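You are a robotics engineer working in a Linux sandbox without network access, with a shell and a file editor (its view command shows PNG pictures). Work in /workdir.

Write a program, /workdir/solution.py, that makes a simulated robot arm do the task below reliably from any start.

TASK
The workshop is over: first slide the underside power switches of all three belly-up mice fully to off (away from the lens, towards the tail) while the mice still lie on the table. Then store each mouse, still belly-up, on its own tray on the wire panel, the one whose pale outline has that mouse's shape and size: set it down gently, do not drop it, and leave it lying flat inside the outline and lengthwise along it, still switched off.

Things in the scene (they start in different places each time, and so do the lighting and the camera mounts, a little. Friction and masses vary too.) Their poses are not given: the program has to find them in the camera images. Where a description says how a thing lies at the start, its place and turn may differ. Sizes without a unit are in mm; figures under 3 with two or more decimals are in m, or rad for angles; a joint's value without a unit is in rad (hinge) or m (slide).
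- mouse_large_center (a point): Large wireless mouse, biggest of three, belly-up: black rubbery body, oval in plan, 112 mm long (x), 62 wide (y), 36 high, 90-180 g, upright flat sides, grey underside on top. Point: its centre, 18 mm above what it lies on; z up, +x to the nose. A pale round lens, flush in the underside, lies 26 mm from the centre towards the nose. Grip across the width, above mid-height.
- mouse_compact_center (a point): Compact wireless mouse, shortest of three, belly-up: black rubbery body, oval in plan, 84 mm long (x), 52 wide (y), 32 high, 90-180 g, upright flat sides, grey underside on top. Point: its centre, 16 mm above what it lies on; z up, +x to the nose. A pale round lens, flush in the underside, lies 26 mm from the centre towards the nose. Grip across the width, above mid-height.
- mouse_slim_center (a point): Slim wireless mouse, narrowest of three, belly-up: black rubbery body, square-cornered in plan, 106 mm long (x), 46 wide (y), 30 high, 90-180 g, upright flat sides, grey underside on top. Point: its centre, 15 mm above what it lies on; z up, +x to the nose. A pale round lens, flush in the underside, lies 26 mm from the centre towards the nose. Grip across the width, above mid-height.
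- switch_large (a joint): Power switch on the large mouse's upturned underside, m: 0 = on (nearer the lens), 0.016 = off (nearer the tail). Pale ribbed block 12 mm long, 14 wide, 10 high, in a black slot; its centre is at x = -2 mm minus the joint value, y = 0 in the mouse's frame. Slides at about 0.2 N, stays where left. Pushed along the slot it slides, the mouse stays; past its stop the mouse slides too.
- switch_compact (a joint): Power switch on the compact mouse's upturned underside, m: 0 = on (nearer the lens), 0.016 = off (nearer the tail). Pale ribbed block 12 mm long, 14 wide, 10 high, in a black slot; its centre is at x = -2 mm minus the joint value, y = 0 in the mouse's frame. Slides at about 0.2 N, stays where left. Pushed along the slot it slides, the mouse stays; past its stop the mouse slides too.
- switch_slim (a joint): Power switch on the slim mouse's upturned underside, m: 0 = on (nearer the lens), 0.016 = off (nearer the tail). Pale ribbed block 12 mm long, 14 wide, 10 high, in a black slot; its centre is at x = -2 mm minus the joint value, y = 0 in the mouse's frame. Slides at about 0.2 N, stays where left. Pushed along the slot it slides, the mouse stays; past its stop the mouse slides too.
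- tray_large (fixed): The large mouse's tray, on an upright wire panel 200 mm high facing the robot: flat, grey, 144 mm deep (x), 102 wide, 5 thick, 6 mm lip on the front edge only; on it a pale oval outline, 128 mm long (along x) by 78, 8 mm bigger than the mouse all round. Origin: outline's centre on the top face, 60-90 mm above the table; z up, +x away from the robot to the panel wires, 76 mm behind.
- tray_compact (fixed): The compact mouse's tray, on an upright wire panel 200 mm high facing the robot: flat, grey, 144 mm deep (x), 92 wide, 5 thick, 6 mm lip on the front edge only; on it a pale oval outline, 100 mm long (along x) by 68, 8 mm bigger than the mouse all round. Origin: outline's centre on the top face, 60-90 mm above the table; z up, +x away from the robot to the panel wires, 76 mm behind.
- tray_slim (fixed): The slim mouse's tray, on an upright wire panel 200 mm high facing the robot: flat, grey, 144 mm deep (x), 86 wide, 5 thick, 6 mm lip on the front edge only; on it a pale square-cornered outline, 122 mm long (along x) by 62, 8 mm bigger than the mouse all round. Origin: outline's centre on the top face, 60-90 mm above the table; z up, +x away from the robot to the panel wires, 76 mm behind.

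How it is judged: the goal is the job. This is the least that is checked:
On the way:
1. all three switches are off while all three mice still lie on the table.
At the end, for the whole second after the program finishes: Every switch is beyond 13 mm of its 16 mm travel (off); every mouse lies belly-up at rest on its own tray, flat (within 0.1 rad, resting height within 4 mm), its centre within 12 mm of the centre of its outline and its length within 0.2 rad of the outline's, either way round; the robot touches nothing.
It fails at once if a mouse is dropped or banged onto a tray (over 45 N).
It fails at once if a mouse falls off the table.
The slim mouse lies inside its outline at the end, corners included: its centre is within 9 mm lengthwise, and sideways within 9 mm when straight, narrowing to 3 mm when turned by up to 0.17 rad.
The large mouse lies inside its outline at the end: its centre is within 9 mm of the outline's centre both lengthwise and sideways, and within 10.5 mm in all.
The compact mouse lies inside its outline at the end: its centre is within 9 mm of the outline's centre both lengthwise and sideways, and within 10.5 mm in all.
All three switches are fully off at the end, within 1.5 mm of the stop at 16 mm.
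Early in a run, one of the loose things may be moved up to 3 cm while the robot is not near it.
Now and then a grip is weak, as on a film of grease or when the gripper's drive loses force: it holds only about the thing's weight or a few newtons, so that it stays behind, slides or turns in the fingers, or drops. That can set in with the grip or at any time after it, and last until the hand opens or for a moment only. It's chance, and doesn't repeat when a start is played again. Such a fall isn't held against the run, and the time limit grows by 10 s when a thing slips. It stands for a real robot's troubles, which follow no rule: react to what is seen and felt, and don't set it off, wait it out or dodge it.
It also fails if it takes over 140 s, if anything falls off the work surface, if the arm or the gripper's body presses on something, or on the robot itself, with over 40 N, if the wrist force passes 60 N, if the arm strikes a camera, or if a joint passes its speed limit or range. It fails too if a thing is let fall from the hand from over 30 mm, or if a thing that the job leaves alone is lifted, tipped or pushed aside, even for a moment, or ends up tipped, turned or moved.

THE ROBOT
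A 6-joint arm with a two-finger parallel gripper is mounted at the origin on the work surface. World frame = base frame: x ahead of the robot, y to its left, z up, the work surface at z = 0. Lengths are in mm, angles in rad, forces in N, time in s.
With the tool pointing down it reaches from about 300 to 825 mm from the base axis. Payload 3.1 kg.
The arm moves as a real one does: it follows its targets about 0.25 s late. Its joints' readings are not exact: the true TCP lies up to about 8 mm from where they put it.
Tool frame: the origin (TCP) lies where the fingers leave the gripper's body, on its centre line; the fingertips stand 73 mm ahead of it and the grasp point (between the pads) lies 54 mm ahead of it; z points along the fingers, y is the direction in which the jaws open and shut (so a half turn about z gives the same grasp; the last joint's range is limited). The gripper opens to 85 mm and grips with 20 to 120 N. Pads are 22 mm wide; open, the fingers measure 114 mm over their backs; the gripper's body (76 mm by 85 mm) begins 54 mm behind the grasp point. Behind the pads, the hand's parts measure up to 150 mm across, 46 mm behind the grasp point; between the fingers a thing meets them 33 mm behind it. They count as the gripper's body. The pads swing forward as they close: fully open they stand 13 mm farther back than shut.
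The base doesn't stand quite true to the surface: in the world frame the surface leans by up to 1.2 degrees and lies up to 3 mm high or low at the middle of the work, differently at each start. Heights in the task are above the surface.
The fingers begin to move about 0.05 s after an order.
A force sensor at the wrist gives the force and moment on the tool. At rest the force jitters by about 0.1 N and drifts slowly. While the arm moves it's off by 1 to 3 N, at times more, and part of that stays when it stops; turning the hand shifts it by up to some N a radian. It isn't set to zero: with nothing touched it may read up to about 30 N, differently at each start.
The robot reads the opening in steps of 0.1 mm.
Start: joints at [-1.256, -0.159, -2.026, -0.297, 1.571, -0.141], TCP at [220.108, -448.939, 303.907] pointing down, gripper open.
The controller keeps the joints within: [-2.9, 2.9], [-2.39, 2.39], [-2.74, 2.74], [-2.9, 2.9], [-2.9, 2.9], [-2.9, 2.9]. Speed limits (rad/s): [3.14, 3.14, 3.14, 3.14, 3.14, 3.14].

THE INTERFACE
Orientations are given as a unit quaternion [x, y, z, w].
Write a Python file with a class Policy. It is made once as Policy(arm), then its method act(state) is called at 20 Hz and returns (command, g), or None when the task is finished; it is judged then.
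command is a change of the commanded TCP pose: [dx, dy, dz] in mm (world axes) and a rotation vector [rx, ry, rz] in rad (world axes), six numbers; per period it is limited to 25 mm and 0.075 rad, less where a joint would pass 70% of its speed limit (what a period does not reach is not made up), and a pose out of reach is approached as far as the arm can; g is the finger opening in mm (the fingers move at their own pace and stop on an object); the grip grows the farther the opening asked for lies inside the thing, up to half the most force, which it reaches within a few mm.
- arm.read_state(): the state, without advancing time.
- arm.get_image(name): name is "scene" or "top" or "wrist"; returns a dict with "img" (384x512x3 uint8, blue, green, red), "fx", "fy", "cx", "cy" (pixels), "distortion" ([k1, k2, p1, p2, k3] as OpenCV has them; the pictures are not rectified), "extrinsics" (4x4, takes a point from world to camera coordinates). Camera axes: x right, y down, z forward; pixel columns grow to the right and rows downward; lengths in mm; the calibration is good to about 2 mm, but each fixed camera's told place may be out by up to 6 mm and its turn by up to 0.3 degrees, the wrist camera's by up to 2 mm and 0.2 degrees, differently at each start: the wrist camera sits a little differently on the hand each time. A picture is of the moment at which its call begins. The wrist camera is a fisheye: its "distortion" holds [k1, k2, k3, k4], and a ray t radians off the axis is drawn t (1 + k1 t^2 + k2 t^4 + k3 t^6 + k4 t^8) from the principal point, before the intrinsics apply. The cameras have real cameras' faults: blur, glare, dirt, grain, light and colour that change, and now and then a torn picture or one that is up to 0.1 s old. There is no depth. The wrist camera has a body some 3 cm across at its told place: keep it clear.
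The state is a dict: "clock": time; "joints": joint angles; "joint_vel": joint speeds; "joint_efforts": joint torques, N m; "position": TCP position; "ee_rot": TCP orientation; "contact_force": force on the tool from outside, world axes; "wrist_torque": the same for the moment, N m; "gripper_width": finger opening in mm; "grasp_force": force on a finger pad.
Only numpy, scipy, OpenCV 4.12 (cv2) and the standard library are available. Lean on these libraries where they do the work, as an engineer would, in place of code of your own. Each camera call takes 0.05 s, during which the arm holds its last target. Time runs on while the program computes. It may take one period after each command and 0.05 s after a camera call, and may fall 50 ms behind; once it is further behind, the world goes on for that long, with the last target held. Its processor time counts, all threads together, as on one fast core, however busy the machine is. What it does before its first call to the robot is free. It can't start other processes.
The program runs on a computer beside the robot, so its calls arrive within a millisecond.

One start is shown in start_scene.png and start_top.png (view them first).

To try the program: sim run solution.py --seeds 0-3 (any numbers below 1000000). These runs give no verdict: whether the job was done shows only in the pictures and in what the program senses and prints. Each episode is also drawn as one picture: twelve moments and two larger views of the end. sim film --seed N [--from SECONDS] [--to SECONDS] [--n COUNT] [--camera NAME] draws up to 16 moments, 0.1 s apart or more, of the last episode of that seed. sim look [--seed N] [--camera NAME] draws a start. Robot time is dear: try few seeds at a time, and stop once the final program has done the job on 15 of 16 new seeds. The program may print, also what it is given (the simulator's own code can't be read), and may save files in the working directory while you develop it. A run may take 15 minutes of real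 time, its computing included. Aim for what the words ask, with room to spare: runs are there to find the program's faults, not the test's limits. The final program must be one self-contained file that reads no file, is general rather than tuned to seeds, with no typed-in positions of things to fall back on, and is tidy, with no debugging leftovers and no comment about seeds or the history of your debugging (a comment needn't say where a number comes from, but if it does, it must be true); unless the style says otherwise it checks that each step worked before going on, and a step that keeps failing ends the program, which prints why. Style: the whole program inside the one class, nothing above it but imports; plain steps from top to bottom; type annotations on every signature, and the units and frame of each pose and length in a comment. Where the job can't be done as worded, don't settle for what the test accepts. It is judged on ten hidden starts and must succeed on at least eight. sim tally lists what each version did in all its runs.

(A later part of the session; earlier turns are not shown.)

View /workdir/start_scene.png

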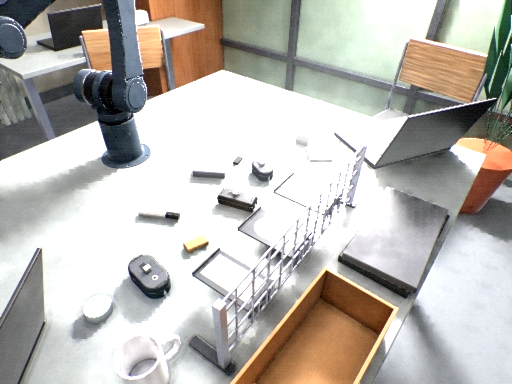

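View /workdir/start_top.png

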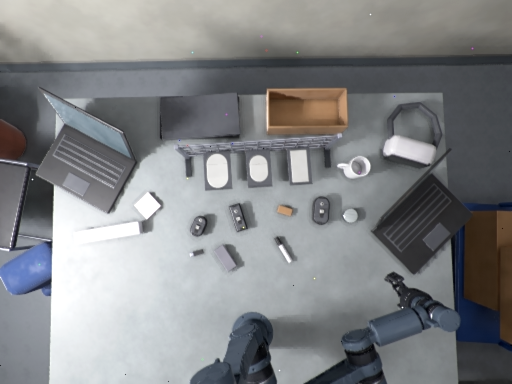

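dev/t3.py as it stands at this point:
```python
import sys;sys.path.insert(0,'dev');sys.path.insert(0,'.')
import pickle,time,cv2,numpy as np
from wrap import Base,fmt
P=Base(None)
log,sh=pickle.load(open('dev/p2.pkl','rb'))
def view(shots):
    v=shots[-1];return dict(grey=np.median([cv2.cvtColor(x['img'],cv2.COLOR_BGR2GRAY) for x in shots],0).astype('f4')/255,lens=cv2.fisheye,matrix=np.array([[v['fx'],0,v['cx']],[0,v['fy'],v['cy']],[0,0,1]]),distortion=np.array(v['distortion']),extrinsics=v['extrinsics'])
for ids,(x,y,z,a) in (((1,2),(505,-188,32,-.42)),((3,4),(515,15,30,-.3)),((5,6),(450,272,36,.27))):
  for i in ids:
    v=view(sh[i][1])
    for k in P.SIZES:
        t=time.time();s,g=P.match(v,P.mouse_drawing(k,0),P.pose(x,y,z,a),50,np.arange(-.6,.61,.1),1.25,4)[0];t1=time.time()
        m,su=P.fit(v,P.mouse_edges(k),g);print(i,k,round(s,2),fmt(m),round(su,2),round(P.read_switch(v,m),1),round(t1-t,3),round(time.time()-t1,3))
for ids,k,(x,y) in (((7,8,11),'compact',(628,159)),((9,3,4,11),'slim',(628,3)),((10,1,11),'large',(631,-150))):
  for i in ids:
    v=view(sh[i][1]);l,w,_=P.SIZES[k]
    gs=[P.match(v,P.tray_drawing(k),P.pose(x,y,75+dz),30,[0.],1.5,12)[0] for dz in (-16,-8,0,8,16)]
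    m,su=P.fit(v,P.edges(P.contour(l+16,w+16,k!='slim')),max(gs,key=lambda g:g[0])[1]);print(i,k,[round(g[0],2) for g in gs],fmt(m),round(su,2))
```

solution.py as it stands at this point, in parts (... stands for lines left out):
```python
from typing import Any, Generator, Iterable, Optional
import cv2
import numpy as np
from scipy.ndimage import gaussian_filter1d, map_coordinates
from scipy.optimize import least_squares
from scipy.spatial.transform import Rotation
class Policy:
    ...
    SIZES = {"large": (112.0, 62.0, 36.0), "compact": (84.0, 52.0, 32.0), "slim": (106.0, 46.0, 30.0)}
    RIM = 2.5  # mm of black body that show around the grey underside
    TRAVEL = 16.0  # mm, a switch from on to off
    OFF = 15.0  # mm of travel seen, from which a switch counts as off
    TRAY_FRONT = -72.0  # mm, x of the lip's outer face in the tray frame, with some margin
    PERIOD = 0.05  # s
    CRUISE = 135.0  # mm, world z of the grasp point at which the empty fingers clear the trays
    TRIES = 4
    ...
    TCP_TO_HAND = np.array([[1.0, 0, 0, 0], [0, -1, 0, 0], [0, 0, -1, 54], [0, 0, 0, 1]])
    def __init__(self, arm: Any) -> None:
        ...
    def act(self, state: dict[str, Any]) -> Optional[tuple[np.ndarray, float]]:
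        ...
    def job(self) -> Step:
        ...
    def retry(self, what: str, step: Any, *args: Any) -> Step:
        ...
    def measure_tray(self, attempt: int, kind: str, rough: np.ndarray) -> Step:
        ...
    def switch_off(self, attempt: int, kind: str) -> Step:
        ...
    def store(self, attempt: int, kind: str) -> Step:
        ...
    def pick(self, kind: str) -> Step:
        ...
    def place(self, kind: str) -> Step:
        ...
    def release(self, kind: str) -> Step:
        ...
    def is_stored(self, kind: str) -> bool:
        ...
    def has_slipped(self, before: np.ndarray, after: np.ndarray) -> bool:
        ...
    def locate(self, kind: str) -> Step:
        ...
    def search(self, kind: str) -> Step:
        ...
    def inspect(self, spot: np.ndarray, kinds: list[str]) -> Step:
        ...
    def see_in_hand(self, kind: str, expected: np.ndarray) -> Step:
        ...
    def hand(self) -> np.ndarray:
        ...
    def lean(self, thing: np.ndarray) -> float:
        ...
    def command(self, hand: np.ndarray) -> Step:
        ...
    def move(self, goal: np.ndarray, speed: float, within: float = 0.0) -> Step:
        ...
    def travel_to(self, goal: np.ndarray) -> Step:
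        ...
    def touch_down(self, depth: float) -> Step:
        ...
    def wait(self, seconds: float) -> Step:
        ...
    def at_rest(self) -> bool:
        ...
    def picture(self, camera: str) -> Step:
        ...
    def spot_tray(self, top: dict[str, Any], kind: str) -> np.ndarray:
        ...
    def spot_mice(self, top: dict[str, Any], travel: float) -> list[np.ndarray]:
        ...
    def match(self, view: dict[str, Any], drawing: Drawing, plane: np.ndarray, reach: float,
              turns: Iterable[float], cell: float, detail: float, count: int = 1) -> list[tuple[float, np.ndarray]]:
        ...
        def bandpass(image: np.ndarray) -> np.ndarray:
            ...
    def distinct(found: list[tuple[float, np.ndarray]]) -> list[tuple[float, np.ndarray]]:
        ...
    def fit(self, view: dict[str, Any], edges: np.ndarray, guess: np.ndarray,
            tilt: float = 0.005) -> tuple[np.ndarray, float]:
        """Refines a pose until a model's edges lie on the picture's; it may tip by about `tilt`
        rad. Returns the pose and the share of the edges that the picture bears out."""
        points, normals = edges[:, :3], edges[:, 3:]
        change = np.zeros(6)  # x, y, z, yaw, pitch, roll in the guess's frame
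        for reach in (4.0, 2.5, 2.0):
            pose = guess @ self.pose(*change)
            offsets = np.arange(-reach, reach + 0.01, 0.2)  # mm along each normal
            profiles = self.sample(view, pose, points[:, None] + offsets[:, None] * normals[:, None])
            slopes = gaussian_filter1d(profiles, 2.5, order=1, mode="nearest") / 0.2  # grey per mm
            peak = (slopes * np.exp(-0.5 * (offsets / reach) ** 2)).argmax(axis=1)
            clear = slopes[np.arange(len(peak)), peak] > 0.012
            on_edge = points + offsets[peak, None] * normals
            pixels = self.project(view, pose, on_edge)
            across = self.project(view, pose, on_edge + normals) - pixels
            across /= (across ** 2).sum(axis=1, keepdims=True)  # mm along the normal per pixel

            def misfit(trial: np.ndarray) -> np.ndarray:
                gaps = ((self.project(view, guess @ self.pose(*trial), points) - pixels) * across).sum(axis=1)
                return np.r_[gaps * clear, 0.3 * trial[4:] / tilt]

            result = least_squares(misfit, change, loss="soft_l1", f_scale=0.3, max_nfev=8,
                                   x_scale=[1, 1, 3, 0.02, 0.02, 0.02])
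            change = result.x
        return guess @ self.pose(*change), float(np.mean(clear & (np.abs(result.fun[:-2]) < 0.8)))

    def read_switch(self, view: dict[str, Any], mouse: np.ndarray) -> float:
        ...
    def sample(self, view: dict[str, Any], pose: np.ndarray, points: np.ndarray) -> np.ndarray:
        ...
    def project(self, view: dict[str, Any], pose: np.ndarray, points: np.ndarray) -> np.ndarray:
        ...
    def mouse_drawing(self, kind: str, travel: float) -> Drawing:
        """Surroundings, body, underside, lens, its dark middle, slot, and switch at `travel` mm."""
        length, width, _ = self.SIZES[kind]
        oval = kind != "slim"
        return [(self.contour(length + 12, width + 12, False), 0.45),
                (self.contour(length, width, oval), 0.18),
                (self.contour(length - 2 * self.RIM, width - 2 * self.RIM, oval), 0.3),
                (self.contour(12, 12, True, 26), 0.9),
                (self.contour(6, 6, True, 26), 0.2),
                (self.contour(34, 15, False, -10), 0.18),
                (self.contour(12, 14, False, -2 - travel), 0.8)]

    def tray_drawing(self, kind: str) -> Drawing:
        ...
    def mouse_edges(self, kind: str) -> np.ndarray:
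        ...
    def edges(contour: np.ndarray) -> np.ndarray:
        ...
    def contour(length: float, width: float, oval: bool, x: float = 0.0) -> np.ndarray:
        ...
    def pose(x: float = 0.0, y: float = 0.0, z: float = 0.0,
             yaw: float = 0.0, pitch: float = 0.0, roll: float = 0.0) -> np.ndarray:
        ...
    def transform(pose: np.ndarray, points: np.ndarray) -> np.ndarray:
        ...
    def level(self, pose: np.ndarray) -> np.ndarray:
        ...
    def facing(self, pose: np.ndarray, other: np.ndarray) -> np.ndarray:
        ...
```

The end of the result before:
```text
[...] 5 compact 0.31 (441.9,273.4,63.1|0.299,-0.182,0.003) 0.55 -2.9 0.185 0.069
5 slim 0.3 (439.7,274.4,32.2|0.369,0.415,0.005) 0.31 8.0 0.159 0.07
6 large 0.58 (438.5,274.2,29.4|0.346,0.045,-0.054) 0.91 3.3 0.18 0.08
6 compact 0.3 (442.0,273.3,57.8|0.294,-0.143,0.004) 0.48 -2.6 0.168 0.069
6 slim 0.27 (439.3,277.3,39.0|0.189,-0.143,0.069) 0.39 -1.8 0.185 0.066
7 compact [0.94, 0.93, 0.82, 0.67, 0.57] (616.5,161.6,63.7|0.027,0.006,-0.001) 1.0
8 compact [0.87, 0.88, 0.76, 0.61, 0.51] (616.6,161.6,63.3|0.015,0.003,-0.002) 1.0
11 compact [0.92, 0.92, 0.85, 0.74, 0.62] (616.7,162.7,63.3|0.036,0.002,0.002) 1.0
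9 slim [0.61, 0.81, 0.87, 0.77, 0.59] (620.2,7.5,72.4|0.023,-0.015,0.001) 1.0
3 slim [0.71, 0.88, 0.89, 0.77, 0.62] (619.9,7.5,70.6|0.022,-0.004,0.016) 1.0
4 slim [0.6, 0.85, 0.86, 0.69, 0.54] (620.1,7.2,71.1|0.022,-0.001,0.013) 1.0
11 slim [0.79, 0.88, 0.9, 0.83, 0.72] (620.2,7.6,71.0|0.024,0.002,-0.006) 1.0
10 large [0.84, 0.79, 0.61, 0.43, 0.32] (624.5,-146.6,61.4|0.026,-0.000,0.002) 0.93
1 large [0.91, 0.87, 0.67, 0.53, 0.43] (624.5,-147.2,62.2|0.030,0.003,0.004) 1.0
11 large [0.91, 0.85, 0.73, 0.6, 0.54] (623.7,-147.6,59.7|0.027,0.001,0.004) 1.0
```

```bash
cd /workdir; cat > dev/t4.py <<'E'
exec(open('dev/t3.py').read().split('for ids')[0])
from scipy.ndimage import gaussian_filter1d
out=[]
for ids,k,(x,y,z,a) in (((1,2),'compact',(512,-158.5,32,-.43)),((3,4),'slim',(510,18.8,30,-.31)),((5,6),'large',(438.4,274.3,36,.345))):
  for i in ids:
    v=view(sh[i][1]);l,w,h=P.SIZES[k]
    g=P.pose(x,y,z,a)
    # centre on lens
    c=np.mean([0]);U,W=np.meshgrid(np.arange(62,-62,-1/6),np.arange(38,-38,-1/6),indexing='ij')
    im=P.sample(v,g,np.stack([U,W,U*0],-1)); im=cv2.cvtColor((np.clip(im*1.7,0,1)*255).astype('u1'),cv2.COLOR_GRAY2BGR)
    for c,_ in P.mouse_drawing(k,0)[1:]:
        for p in c: cv2.circle(im,(int((38-p[1])*6),int((62-p[0])*6)),1,(0,0,255),-1)
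    out.append(im)
cv2.imwrite('dev/a.png',np.vstack([np.hstack(out[0::2]),np.hstack(out[1::2])]))
E
python3 dev/t4.py
```

View /workdir/dev/a.png

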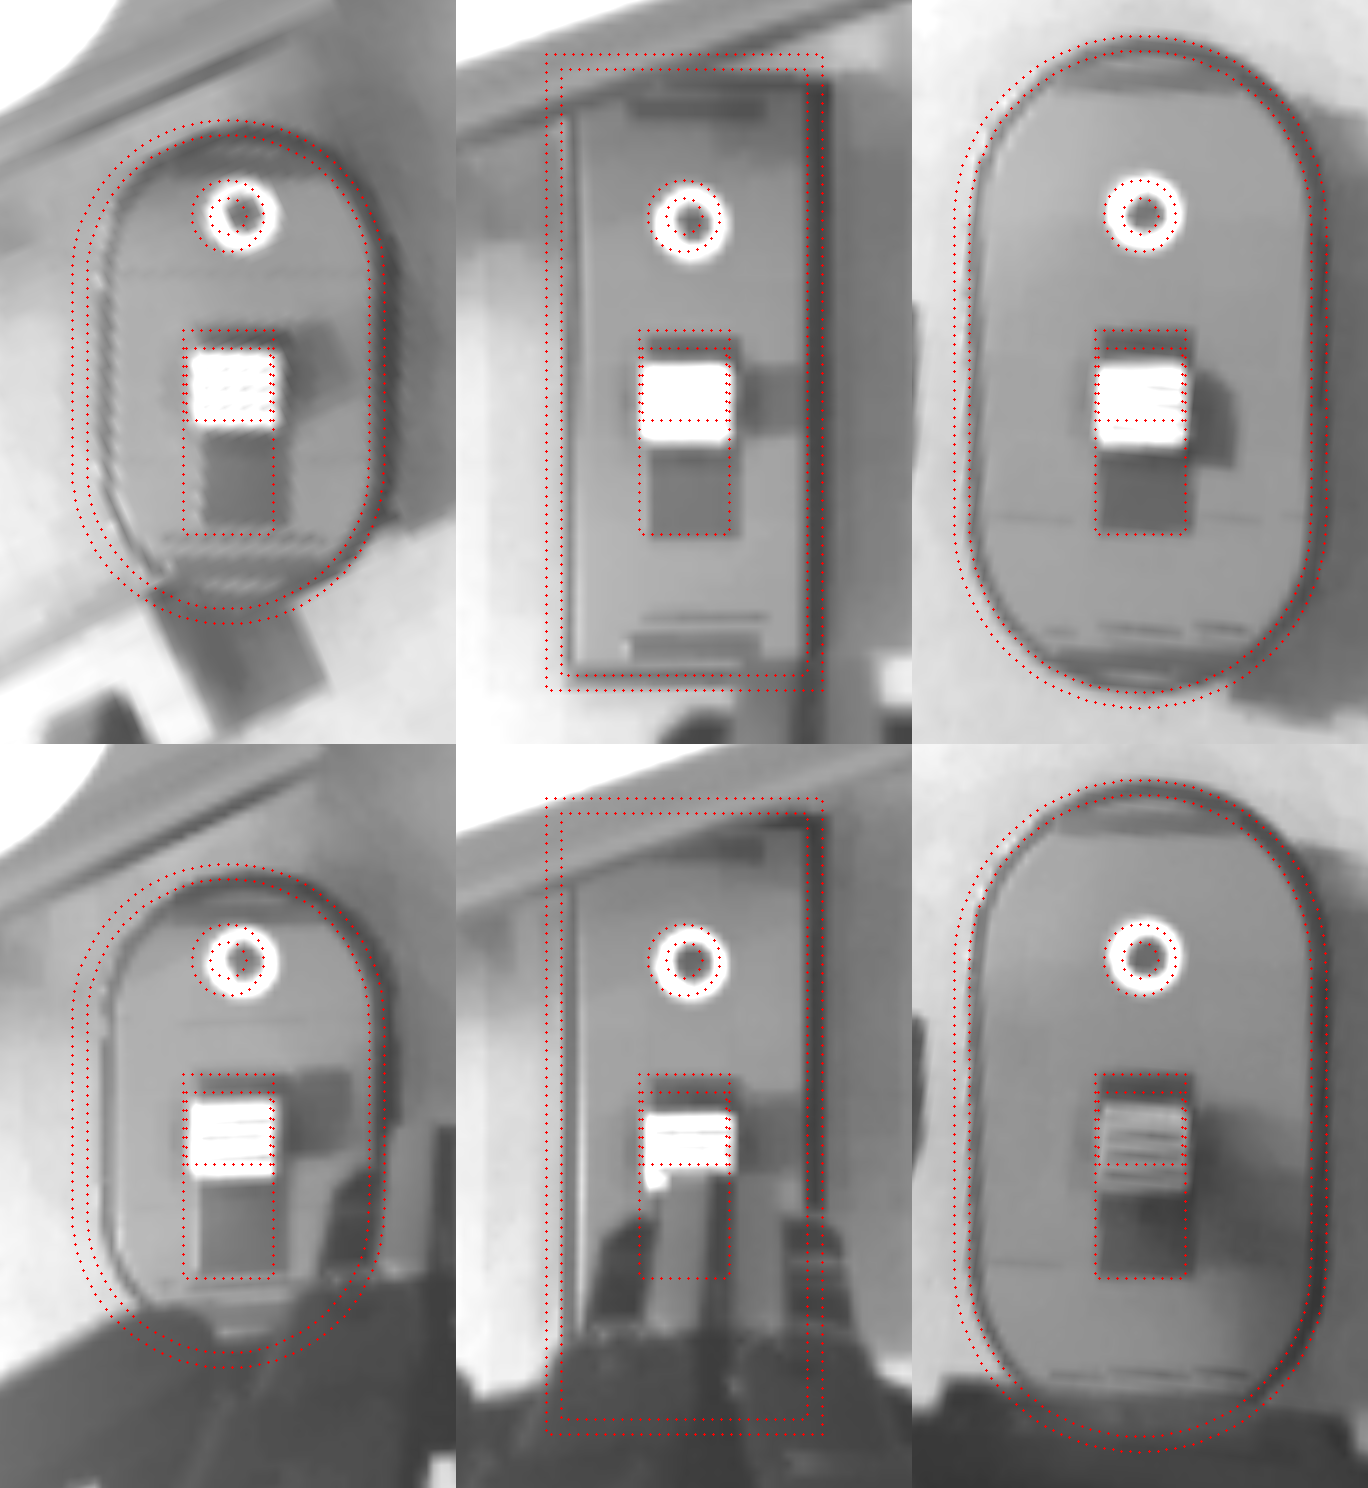

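```bash
cd /workdir; python3 - <<'E'
s=open('solution.py').read()
s=s.replace("RIM = 2.5 ","RIM = 4.0 ").replace("self.contour(12, 12, True, 26)","self.contour(13, 13, True, 26)").replace("self.contour(34, 15, False, -10)","self.contour(34, 16, False, -10)")
s=s.replace("""                return np.r_[gaps * clear, 0.3 * trial[4:] / tilt]

            result = least_squares(misfit, change, loss="soft_l1", f_scale=0.3, max_nfev=8,
                                   x_scale=[1, 1, 3, 0.02, 0.02, 0.02])
""","""                # Wide gaps belong to other edges, so they level off.
                return np.r_[0.8 * np.arctan(gaps / 0.8) * clear, 0.5 * trial[4:] / tilt]

            result = least_squares(misfit, change, max_nfev=8, ftol=1e-3, x_scale=[1, 1, 3, 0.02, 0.02, 0.02])
""").replace("np.abs(result.fun[:-2]) < 0.8","np.abs(result.fun[:-2]) < 0.6")
open('solution.py','w').write(s)
E
python3 dev/t3.py | head -18; time sim run dev/wrap.py --seeds 0-0; cat dev/runs/0.txt
```

```text
1 large 0.32 (516.2,-155.4,-9.4|-0.469,-0.001,0.001) 0.4 7.0 0.228 0.134
1 compact 0.69 (511.6,-160.3,28.0|-0.440,0.002,-0.000) 0.97 0.9 0.17 0.045
1 slim 0.33 (509.1,-163.5,56.0|-0.427,0.000,0.001) 0.35 -3.1 0.164 0.083
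2 large 0.27 (514.2,-153.7,10.2|-0.571,0.002,0.000) 0.29 4.1 0.215 0.073
2 compact 0.59 (511.2,-159.8,26.7|-0.441,0.001,0.000) 0.82 1.2 0.178 0.039
2 slim 0.37 (511.3,-159.9,35.9|-0.488,-0.001,0.000) 0.31 -0.4 0.174 0.057
3 large 0.28 (510.0,18.4,19.8|-0.311,0.001,-0.001) 0.3 3.3 0.185 0.086
3 compact 0.42 (507.2,16.0,33.2|-0.245,0.001,-0.001) 0.4 1.4 0.172 0.056
3 slim 0.59 (508.8,18.2,27.1|-0.316,0.005,0.003) 0.88 2.3 0.202 0.039
4 large 0.22 (511.1,21.9,18.8|-0.465,0.001,-0.000) 0.28 4.4 0.148 0.04
4 compact 0.33 (510.0,20.0,18.3|-0.377,0.002,-0.000) 0.4 4.2 0.136 0.085
4 slim 0.5 (509.3,18.2,26.8|-0.316,-0.000,0.001) 0.63 -0.1 0.219 0.042
5 large 0.63 (439.3,273.7,36.8|0.344,-0.001,-0.000) 0.92 2.3 0.189 0.039
5 compact 0.29 (439.6,275.5,53.0|0.255,0.000,0.001) 0.27 -0.7 0.159 0.04
5 slim 0.29 (436.9,273.9,23.6|0.345,0.004,0.000) 0.34 3.0 0.193 0.06
6 large 0.63 (439.5,273.6,37.1|0.344,0.001,-0.000) 0.9 2.3 0.175 0.041
6 compact 0.3 (437.6,278.2,30.5|0.177,0.000,0.000) 0.28 0.2 0.165 0.063
6 slim 0.27 (437.4,277.9,30.3|0.189,0.002,0.003) 0.33 0.1 0.17 0.048
seed 0: ran (85.97 s, 2.72 s of it while the program computed)
  peaks (forces smoothed over 0.04 s; joint_speed as a share of its limit): {'wrist_N': 13.19, 'joint_speed': 0.51}
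  printed:
    36.2 s, switching the slim mouse off: the switch is only at -0.5 mm
    All three mice are switched off and stored.
    record 0 j3min -2.61 c:(-0.0,-1.9,28.2|-0.000,0.002,0.000) sw 16.3 l:(0.4,0.3,33.9|-0.003,0.002,-0.000) sw 15.8 s:(-1.2,-0.9,27.7|-0.014,-0.005,-0.006) sw 15.8
seed 0 drawn, picture: /workdir/pics/film_10_0.png
1 run
0.1 measuring the slim tray
4.7   fit v1 [0.53, 0.59, 0.76, 0.87, 0.85] (585.5,-149.3,84.8|-0.066,0.005,0.007) sup 0.99  
4.7 measuring the large tray
6.2   fit v2 [0.42, 0.56, 0.73, 0.78, 0.69] (595.6,4.9,82.1|-0.068,0.001,-0.000) sup 1.00  
6.2 measuring the compact tray
7.7   fit v3 [0.41, 0.51, 0.69, 0.85, 0.9] (606.4,158.9,90.8|-0.067,-0.000,-0.001) sup 1.00  
9.9   fit v4 [0.25, 0.71, 0.3] (410.4,274.4,37.0|0.013,-0.000,0.000) sup 0.92  
9.9   switch 0.6
9.9 switching the compact mouse off
13.1   touch after 7.4
16.9   fit v5 [0.47] (405.8,274.3,36.9|0.009,0.000,-0.000) sup 0.93  
16.9   switch 15.7
19.7   fit v6 [0.58, 0.27] (446.6,-0.6,37.7|-0.288,-0.000,0.000) sup 0.92  
19.7   switch 2.3
19.7 switching the large mouse off
22.9   touch after 6.9
26.8   fit v7 [0.51] (442.6,0.8,37.9|-0.296,0.000,-0.001) sup 0.92  
26.8   switch 15.5
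29.2   fit v8 [0.6] (436.0,-146.8,29.5|0.196,-0.003,-0.000) sup 0.99  
29.2   switch 2.0
29.2 switching the slim mouse off
32.2   touch after 6.1
36.2   fit v9 [0.53] (416.7,-150.6,30.4|0.195,0.002,0.000) sup 0.55  
36.2   switch -0.5
37.4   fit v10 [0.5] (416.2,-150.5,29.1|0.198,0.001,0.000) sup 0.54  
37.4   switch -1.1
40.4   touch after 5.7
44.5   fit v11 [0.54] (411.2,-151.0,29.4|0.195,-0.004,0.001) sup 0.99  
44.5   switch 16.5
44.5 storing the slim mouse
45.4   fit v12 [0.71] (411.4,-151.0,29.8|0.193,-0.004,0.001) sup 1.00  
45.4   switch 16.0
49.1   fit v13 [0.5] (411.7,-153.1,40.4|0.192,-0.001,0.056) sup 0.81 inhand (2.5,-1.8,5.0|-0.000,0.219,0.057)
49.1   fit v13 [0.47] (412.3,-153.2,36.9|0.206,-0.172,-0.011) sup 0.75 inhand (2.3,-2.0,1.4|0.014,0.048,-0.008)
52.1   fit v14 [0.37] (585.5,-149.2,135.3|-0.067,0.021,-0.055) sup 0.83 inhand (2.8,-1.8,5.3|-0.001,0.235,-0.006)
52.1   fit v14 [0.39] (585.7,-149.4,133.6|-0.063,-0.079,0.009) sup 0.84 inhand (2.6,-1.9,3.6|-0.002,0.136,0.058)
54.7   touch after 5.9
56.8   fit v15 [0.56] (584.3,-150.3,112.5|-0.080,-0.000,0.001) sup 1.00  
56.8   switch 15.8
56.8 storing the large mouse
59.0   fit v16 [0.68] (442.5,0.7,38.0|-0.295,0.000,-0.000) sup 0.92  
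59.0   switch 15.9
62.8   fit v17 [0.43] (442.7,-1.3,47.9|-0.296,0.025,-0.001) sup 0.81 inhand (3.1,-1.9,7.4|-0.001,0.249,-0.001)
62.8   fit v17 [0.33] (442.7,-1.3,47.9|-0.295,0.026,0.007) sup 0.82 inhand (3.1,-1.9,7.4|-0.000,0.250,0.007)
65.6   fit v18 [0.36] (595.5,5.1,138.2|-0.068,-0.011,-0.004) sup 0.82 inhand (3.2,-1.6,7.3|0.001,0.238,0.004)
65.6   fit v18 [0.27] (595.5,5.0,138.5|-0.066,-0.008,-0.013) sup 0.80 inhand (3.3,-1.7,7.6|0.002,0.241,-0.004)
68.2   touch after 8.2
70.1   fit v19 [0.46] (596.1,5.2,116.1|-0.071,0.003,-0.000) sup 0.93  
70.1   switch 15.8
70.1 storing the compact mouse
72.7   fit v20 [0.71] (405.9,274.3,36.9|0.009,-0.000,0.000) sup 0.92  
72.7   switch 16.3
76.4   fit v21 [0.48] (406.7,272.5,46.6|0.010,-0.034,0.038) sup 0.94 inhand (3.2,-1.9,4.7|0.001,0.285,0.038)
76.4   fit v21 [0.44] (406.7,272.5,46.5|0.010,-0.037,0.033) sup 0.94 inhand (3.2,-1.8,4.7|0.001,0.282,0.033)
79.7   fit v22 [0.45] (605.8,161.4,143.3|-0.069,0.015,-0.031) sup 0.93 inhand (3.5,-1.7,5.0|-0.005,0.298,0.000)
79.7   fit v22 [0.42] (606.1,161.0,141.1|-0.049,-0.160,-0.027) sup 0.76 inhand (3.2,-2.1,2.8|0.009,0.122,0.010)
82.4   touch after 8.5
84.4   fit v23 [0.52] (606.3,157.0,119.0|-0.067,0.001,-0.000) sup 0.91  
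84.4   switch 16.3

real	3m31.328s
user	0m0.051s
sys	0m0.028s
```

```bash
cd /workdir; cat > dev/lg.py <<'E'
import pickle,numpy as np,sys
from scipy.spatial.transform import Rotation as R
np.set_printoptions(precision=1,suppress=True,linewidth=170)
log,views,fits=pickle.load(open(f'dev/runs/{sys.argv[1]}.pkl','rb'))
a,b=map(float,sys.argv[2:4]);k=int(sys.argv[4]) if len(sys.argv)>4 else 1
f0=None
for st,t,o,h in [l for l in log if a<=l[0]['clock']<=b][::k]:
    p=st['position']+R.from_quat(st['ee_rot']).apply([0,0,54])
    if f0 is None:f0=st['contact_force']
    print(f"{st['clock']:.2f}",t[:3,3],p,st['contact_force']-f0,o,round(st['gripper_width'],1),round(st['grasp_force'],1),h)
E
python3 dev/lg.py 0 30.8 34.5; echo; python3 dev/lg.py 0 53 55.6 2
```

View /workdir/pics/film_10_0.png

```text
30.82 [ 451.6 -143.7   55.6] [ 452.1 -142.    55.8] [0. 0. 0.] 0.0 0.0 0.0 None
30.87 [ 451.6 -143.7   55.6] [ 452.1 -142.    55.7] [-0.   0.1  0.1] 0.0 0.0 0.0 None
30.92 [ 451.6 -143.7   55.6] [ 452.1 -142.    55.7] [ 0.  0. -0.] 0.0 0.0 0.0 None
30.97 [ 451.6 -143.7   55.6] [ 452.1 -142.    55.6] [-0.   0.1 -0. ] 0.0 0.0 0.0 None
31.02 [ 451.6 -143.7   55.6] [ 452.1 -142.    55.6] [ 0.   0.1 -0. ] 0.0 0.0 0.0 None
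31.07 [ 451.6 -143.7   55.2] [ 452.1 -142.    55.6] [0.  0.1 0.1] 0.0 0.0 0.0 None
31.12 [ 451.6 -143.7   54.8] [ 452.1 -142.    55.5] [ 0.  -0.  -0.1] 0.0 0.0 0.0 None
31.17 [ 451.6 -143.7   54.4] [ 452.1 -142.    55.5] [0. 0. 0.] 0.0 0.0 0.0 None
31.22 [ 451.6 -143.7   54. ] [ 452.1 -142.    55.4] [0.2 0.1 0.1] 0.0 0.0 0.0 None
31.27 [ 451.6 -143.7   53.6] [ 452.1 -142.    55.2] [ 0.1  0.3 -0.3] 0.0 0.0 0.0 None
31.32 [ 451.6 -143.7   53.2] [ 452.1 -142.    55. ] [ 0.3  0.1 -0.1] 0.0 0.0 0.0 None
31.37 [ 451.6 -143.7   52.8] [ 452.  -142.    54.7] [-0.1  0.  -0.1] 0.0 0.0 0.0 None
31.42 [ 451.6 -143.7   52.4] [ 452.  -142.    54.4] [ 0.1 -0.1 -0. ] 0.0 0.0 0.0 None
31.47 [ 451.6 -143.7   52. ] [ 451.9 -142.2   54. ] [-0.4  0.2  0.2] 0.0 0.0 0.0 None
31.52 [ 451.6 -143.7   51.6] [ 451.9 -142.3   53.6] [-0.2  0.   0.2] 0.0 0.0 0.0 None
31.57 [ 451.6 -143.7   51.2] [ 451.8 -142.4   53.2] [-0.  -0.   0.1] 0.0 0.0 0.0 None
31.62 [ 451.6 -143.7   50.8] [ 451.7 -142.4   52.8] [-0.1  0.   0.1] 0.0 0.0 0.0 None
31.67 [ 451.6 -143.7   50.4] [ 451.7 -142.5   52.4] [ 0.1  0.2 -0. ] 0.0 0.0 0.0 None
31.72 [ 451.6 -143.7   50. ] [ 451.9 -142.6   52.1] [-0.1  0.3 -0.2] 0.0 0.0 0.0 None
31.77 [ 451.6 -143.7   49.6] [ 452.  -142.7   51.9] [0.2 0.4 0. ] 0.0 0.0 0.0 None
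31.82 [ 451.6 -143.7   49.2] [ 452.  -142.7   51.5] [0.4 0.2 0. ] 0.0 0.0 0.0 None
31.87 [ 451.6 -143.7   48.8] [ 452.  -142.7   51.1] [-0.   0.3 -0.2] 0.0 0.0 0.0 None
31.92 [ 451.6 -143.7   48.4] [ 452.  -142.7   50.6] [-0.1  0.1 -0.3] 0.0 0.0 0.0 None
31.97 [ 451.6 -143.7   48. ] [ 452.  -142.7   50.2] [-0.1  0.1 -0.1] 0.0 0.0 0.0 None
32.02 [ 451.6 -143.7   47.6] [ 451.9 -142.7   49.8] [-0.1  0.2  0.5] 0.0 0.0 0.2 None
32.07 [ 451.6 -143.7   47.2] [ 452.1 -142.7   49.7] [-1.5  0.9  2.6] 0.0 -0.0 1.3 None
32.12 [ 451.6 -143.7   49.5] [ 452.1 -142.8   49.5] [-4.   1.7  5.9] 0.0 -0.0 3.0 None
32.17 [ 451.6 -143.7   49.8] [ 452.2 -142.8   49.3] [-6.9  2.6  9.8] 0.0 -0.0 4.8 None
32.22 [ 451.6 -143.7   50.5] [ 452.3 -142.8   49.3] [-8.4  3.1 11.5] 0.0 -0.0 5.8 None
32.27 [ 451.6 -143.7   51.4] [ 452.4 -142.9   49.3] [-5.6  1.9  9.2] 0.0 -0.0 4.6 None
32.32 [ 451.6 -143.7   52.2] [ 452.3 -142.8   49.3] [-5.5  1.9  9.2] 0.0 -0.0 4.7 None
32.37 [ 451.6 -143.7   52.5] [ 452.3 -142.9   49.3] [-5.7  2.   9.3] 0.0 -0.0 4.6 None
32.42 [ 451.6 -143.7   52.5] [ 452.3 -142.8   49.4] [-4.6  1.6  6.3] 0.0 -0.0 3.2 None
32.47 [ 451.6 -143.7   52.5] [ 452.3 -142.8   49.6] [-2.3  0.8  4. ] 0.0 -0.0 1.9 None
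32.52 [ 451.6 -143.7   52.5] [ 452.1 -142.8   49.7] [-0.2  0.   1.4] 0.0 -0.0 0.8 None
32.57 [ 451.6 -143.7   52.5] [ 452.  -142.7   49.9] [ 0.2 -0.1  0.3] 0.0 -0.0 0.1 None
32.62 [ 451.6 -143.7   52.5] [ 451.9 -142.6   50.1] [ 0.  -0.1 -0.2] 0.0 0.0 0.0 None
32.67 [ 451.6 -143.7   52.5] [ 451.9 -142.6   50.6] [ 0.1 -0.2 -0.3] 0.0 0.0 0.0 None
32.72 [ 451.6 -143.7   52.5] [ 452.  -142.7   51.1] [0.3 0.1 0.1] 0.0 0.0 0.0 None
32.77 [ 451.6 -143.7   52.5] [ 452.1 -142.7   51.5] [0.3 0.2 0. ] 0.0 0.0 0.0 None
32.82 [ 451.6 -143.7   52.5] [ 452.1 -142.7   51.8] [ 0.1 -0.1  0.1] 0.0 0.0 0.0 None
32.87 [ 451.6 -143.7   52.5] [ 452.2 -142.8   52. ] [ 0.2 -0.1 -0.2] 0.0 0.0 0.0 None
32.92 [ 451.6 -143.7   52.5] [ 452.2 -142.8   52.2] [-0.   0.  -0.2] 0.0 0.0 0.0 None
32.97 [ 451.6 -143.7   52.5] [ 452.2 -142.8   52.4] [-0.1 -0.1 -0.2] 0.0 0.0 0.0 None
33.02 [ 451.4 -143.7   52.5] [ 452.2 -142.8   52.5] [-0.2  0.1 -0.2] 0.0 0.0 0.0 None
33.07 [ 450.9 -143.8   52.5] [ 452.3 -142.8   52.5] [-0.   0.1 -0.1] 0.0 0.0 0.0 None
33.12 [ 450.1 -144.    52.5] [ 452.3 -142.8   52.6] [ 0.1  0.2 -0.1] 0.0 0.0 0.0 None
33.17 [ 449.  -144.2   52.5] [ 452.3 -142.8   52.7] [ 0.2  0.2 -0.1] 0.0 0.0 0.0 None
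33.22 [ 447.8 -144.4   52.5] [ 452.3 -142.9   52.8] [ 0.4  0.3 -0.1] 0.0 0.0 0.0 None
33.27 [ 446.3 -144.7   52.5] [ 452.4 -143.1   53.1] [ 0.6  0.3 -0.1] 0.0 0.0 0.0 None
33.32 [ 444.7 -145.    52.5] [ 452.4 -143.4   53.5] [ 0.5  0.1 -0.2] 0.0 0.0 0.0 None
33.37 [ 443.1 -145.4   52.5] [ 451.8 -143.7   53.6] [ 0.3 -0.5  0.3] 0.0 0.0 0.0 None
33.42 [ 441.3 -145.7   52.5] [ 450.5 -143.7   53.1] [-0.1 -0.1 -0.1] 0.0 0.0 0.0 None
33.47 [ 439.6 -146.    52.5] [ 449.  -143.8   52.7] [0.  0.4 0.1] 0.0 0.0 0.0 None
33.52 [ 437.8 -146.4   52.5] [ 447.3 -144.    52.3] [-0.2 -0.1 -0. ] 0.0 0.0 0.1 None
33.57 [ 436.2 -146.7   52.5] [ 445.6 -144.2   52. ] [ 0.7 -0.3  0.4] 0.0 0.0 0.2 None
33.62 [ 434.6 -147.    52.5] [ 443.9 -144.5   51.7] [ 0.9  0.7 -0.2] 0.0 0.0 0.2 None
33.67 [ 433.1 -147.3   52.5] [ 442.3 -144.8   51.8] [0.8 0.1 0.5] 0.0 0.0 0.1 None
33.72 [ 431.9 -147.6   52.5] [ 440.7 -145.1   51.9] [ 0.3  0.1 -0.4] 0.0 0.0 0.1 None
33.77 [ 430.8 -147.8   52.5] [ 439.2 -145.3   52. ] [ 1.2 -0.2 -0.4] 0.0 0.0 0.1 None
33.82 [ 430.  -147.9   52.5] [ 437.6 -145.6   52. ] [ 1.4 -0.2  0.2] 0.0 0.0 0.1 None
33.87 [ 429.5 -148.    52.5] [ 436.1 -145.9   52.1] [ 0.8 -0.1 -0. ] 0.0 0.0 0.1 None
33.92 [ 429.3 -148.1   52.5] [ 434.8 -146.1   52.1] [ 0.7 -0.1  0.3] 0.0 0.0 0.1 None
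33.97 [ 429.3 -148.1   52.5] [ 433.6 -146.3   52.2] [ 0.2 -0.   0. ] 0.0 0.0 0.1 None
34.02 [ 429.3 -148.1   52.5] [ 432.6 -146.5   52.3] [0.4 0.1 0.2] 0.0 0.0 0.2 None
34.07 [ 429.3 -148.1   52.5] [ 431.7 -146.6   52.2] [ 0.7  0.1 -0.7] 0.0 0.0 0.2 None
34.12 [ 429.3 -148.1   52.5] [ 431.1 -146.7   52.3] [ 0.7  0.2 -0.4] 0.0 0.0 0.2 None
34.17 [ 429.3 -148.1   52.5] [ 430.7 -146.8   52.3] [ 0.4 -0.  -0.6] 0.0 0.0 0.2 None
34.22 [ 429.3 -148.1   52.5] [ 430.4 -146.8   52.3] [ 0.5  0.1 -0.7] 0.0 0.0 0.2 None
34.27 [ 429.3 -148.1   52.5] [ 430.2 -146.8   52.3] [ 0.8 -0.  -0.5] 0.0 0.0 0.2 None
34.32 [ 429.3 -148.1   52.5] [ 430.  -146.8   52.3] [ 0.7 -0.  -0.8] 0.0 0.0 0.2 None
34.37 [ 430.  -147.9   52.8] [ 429.9 -146.8   52.3] [ 0.8 -0.1 -0.3] 0.0 0.0 0.2 None
34.42 [ 431.7 -147.6   53.5] [ 429.9 -146.8   52.3] [ 0.6 -0.  -0.5] 0.0 0.0 0.2 None
34.47 [ 433.8 -147.2   54.4] [ 429.8 -146.8   52.3] [ 0.8  0.1 -0.7] 0.0 0.0 0.2 None

53.02 [ 583.6 -147.7  117.8] [ 583.8 -147.7  118.1] [0. 0. 0.] 38.0 44.6 61.2 slim
53.12 [ 583.6 -147.7  117.8] [ 583.7 -147.7  117.9] [-0.1  0.1  0. ] 38.0 44.6 61.2 slim
53.23 [ 583.6 -147.7  117.8] [ 583.7 -147.7  117.8] [ 0.1 -0.   0.1] 38.0 44.6 61.2 slim
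53.33 [ 583.6 -147.7  117.8] [ 583.7 -147.7  117.8] [-0.   0.1  0.2] 38.0 44.6 61.2 slim
53.42 [ 583.6 -147.7  117.4] [ 583.7 -147.7  117.7] [0.  0.2 0. ] 38.0 44.6 61.2 slim
53.52 [ 583.6 -147.7  116.6] [ 583.7 -147.7  117.7] [ 0.  -0.   0.1] 38.0 44.6 61.2 slim
53.62 [ 583.6 -147.7  115.8] [ 583.7 -147.7  117.4] [0.1 0.2 0. ] 38.0 44.6 61.2 slim
53.73 [ 583.6 -147.7  115. ] [ 583.6 -147.7  116.7] [-0.   0.   0.1] 38.0 44.6 61.2 slim
53.83 [ 583.6 -147.7  114.2] [ 583.4 -147.6  115.7] [-0.3 -0.3 -0.2] 38.0 44.6 61.2 slim
53.92 [ 583.6 -147.7  113.4] [ 583.6 -147.7  115.3] [0.2 0.1 0. ] 38.0 44.6 61.2 slim
54.02 [ 583.6 -147.7  112.6] [ 584.1 -147.9  115.1] [-0.1  0.1  0. ] 38.0 44.6 61.2 slim
54.12 [ 583.6 -147.7  111.8] [ 584.4 -148.   114.7] [ 0.1 -0.3  0.2] 38.0 44.6 61.2 slim
54.23 [ 583.6 -147.7  111. ] [ 584.7 -148.1  114.3] [0.1 0.1 0.1] 38.0 44.6 61.2 slim
54.33 [ 583.6 -147.7  110.2] [ 584.9 -148.2  113.8] [-0.1  0.1 -0.1] 38.0 44.6 61.2 slim
54.42 [ 583.6 -147.7  109.4] [ 585.1 -148.3  113.3] [ 0.1  0.3 -0. ] 38.0 44.6 61.2 slim
54.52 [ 583.6 -147.7  108.6] [ 584.9 -148.2  112.3] [ 0.2 -0.1  1. ] 38.0 44.6 61.4 slim
54.62 [ 583.6 -147.7  111.9] [ 585.  -148.3  111.9] [-1.8 -0.2  4.6] 38.0 44.6 61.7 slim
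54.73 [ 583.6 -147.7  111.9] [ 584.9 -148.3  111.5] [-3.7  0.3  7.5] 59.0 44.6 62.0 None
54.83 [ 583.6 -147.7  111.9] [ 584.3 -147.9  110.5] [-0.2 -0.2  1.1] 59.0 57.7 0.0 None
54.92 [ 583.6 -147.7  111.9] [ 584.2 -147.8  110.3] [-0.1 -0.1  0.5] 59.0 59.0 0.0 None
55.02 [ 583.6 -147.7  111.9] [ 583.7 -147.6  109.7] [-0.4  0.2  1. ] 59.0 59.0 0.0 None
55.12 [ 583.6 -147.7  116.9] [ 583.5 -147.5  109.3] [ 0.2 -0.1  1.2] 59.0 59.0 0.0 None
55.23 [ 583.6 -147.7  128.6] [ 583.  -147.5  109.3] [ 0.1 -0.1  0.7] 59.0 59.0 0.0 None
55.33 [ 583.6 -147.7  141.5] [ 582.3 -147.2  112.2] [-0.2 -0.9  1.1] 59.0 59.0 0.0 None
55.42 [ 583.6 -147.7  150.5] [ 581.  -146.7  118.2] [-0.2  0.   0.9] 59.0 59.0 0.0 None
55.52 [ 583.6 -147.7  151.9] [ 582.2 -147.2  129.7] [ 0.2 -0.4  1.4] 59.0 59.0 0.0 None
```

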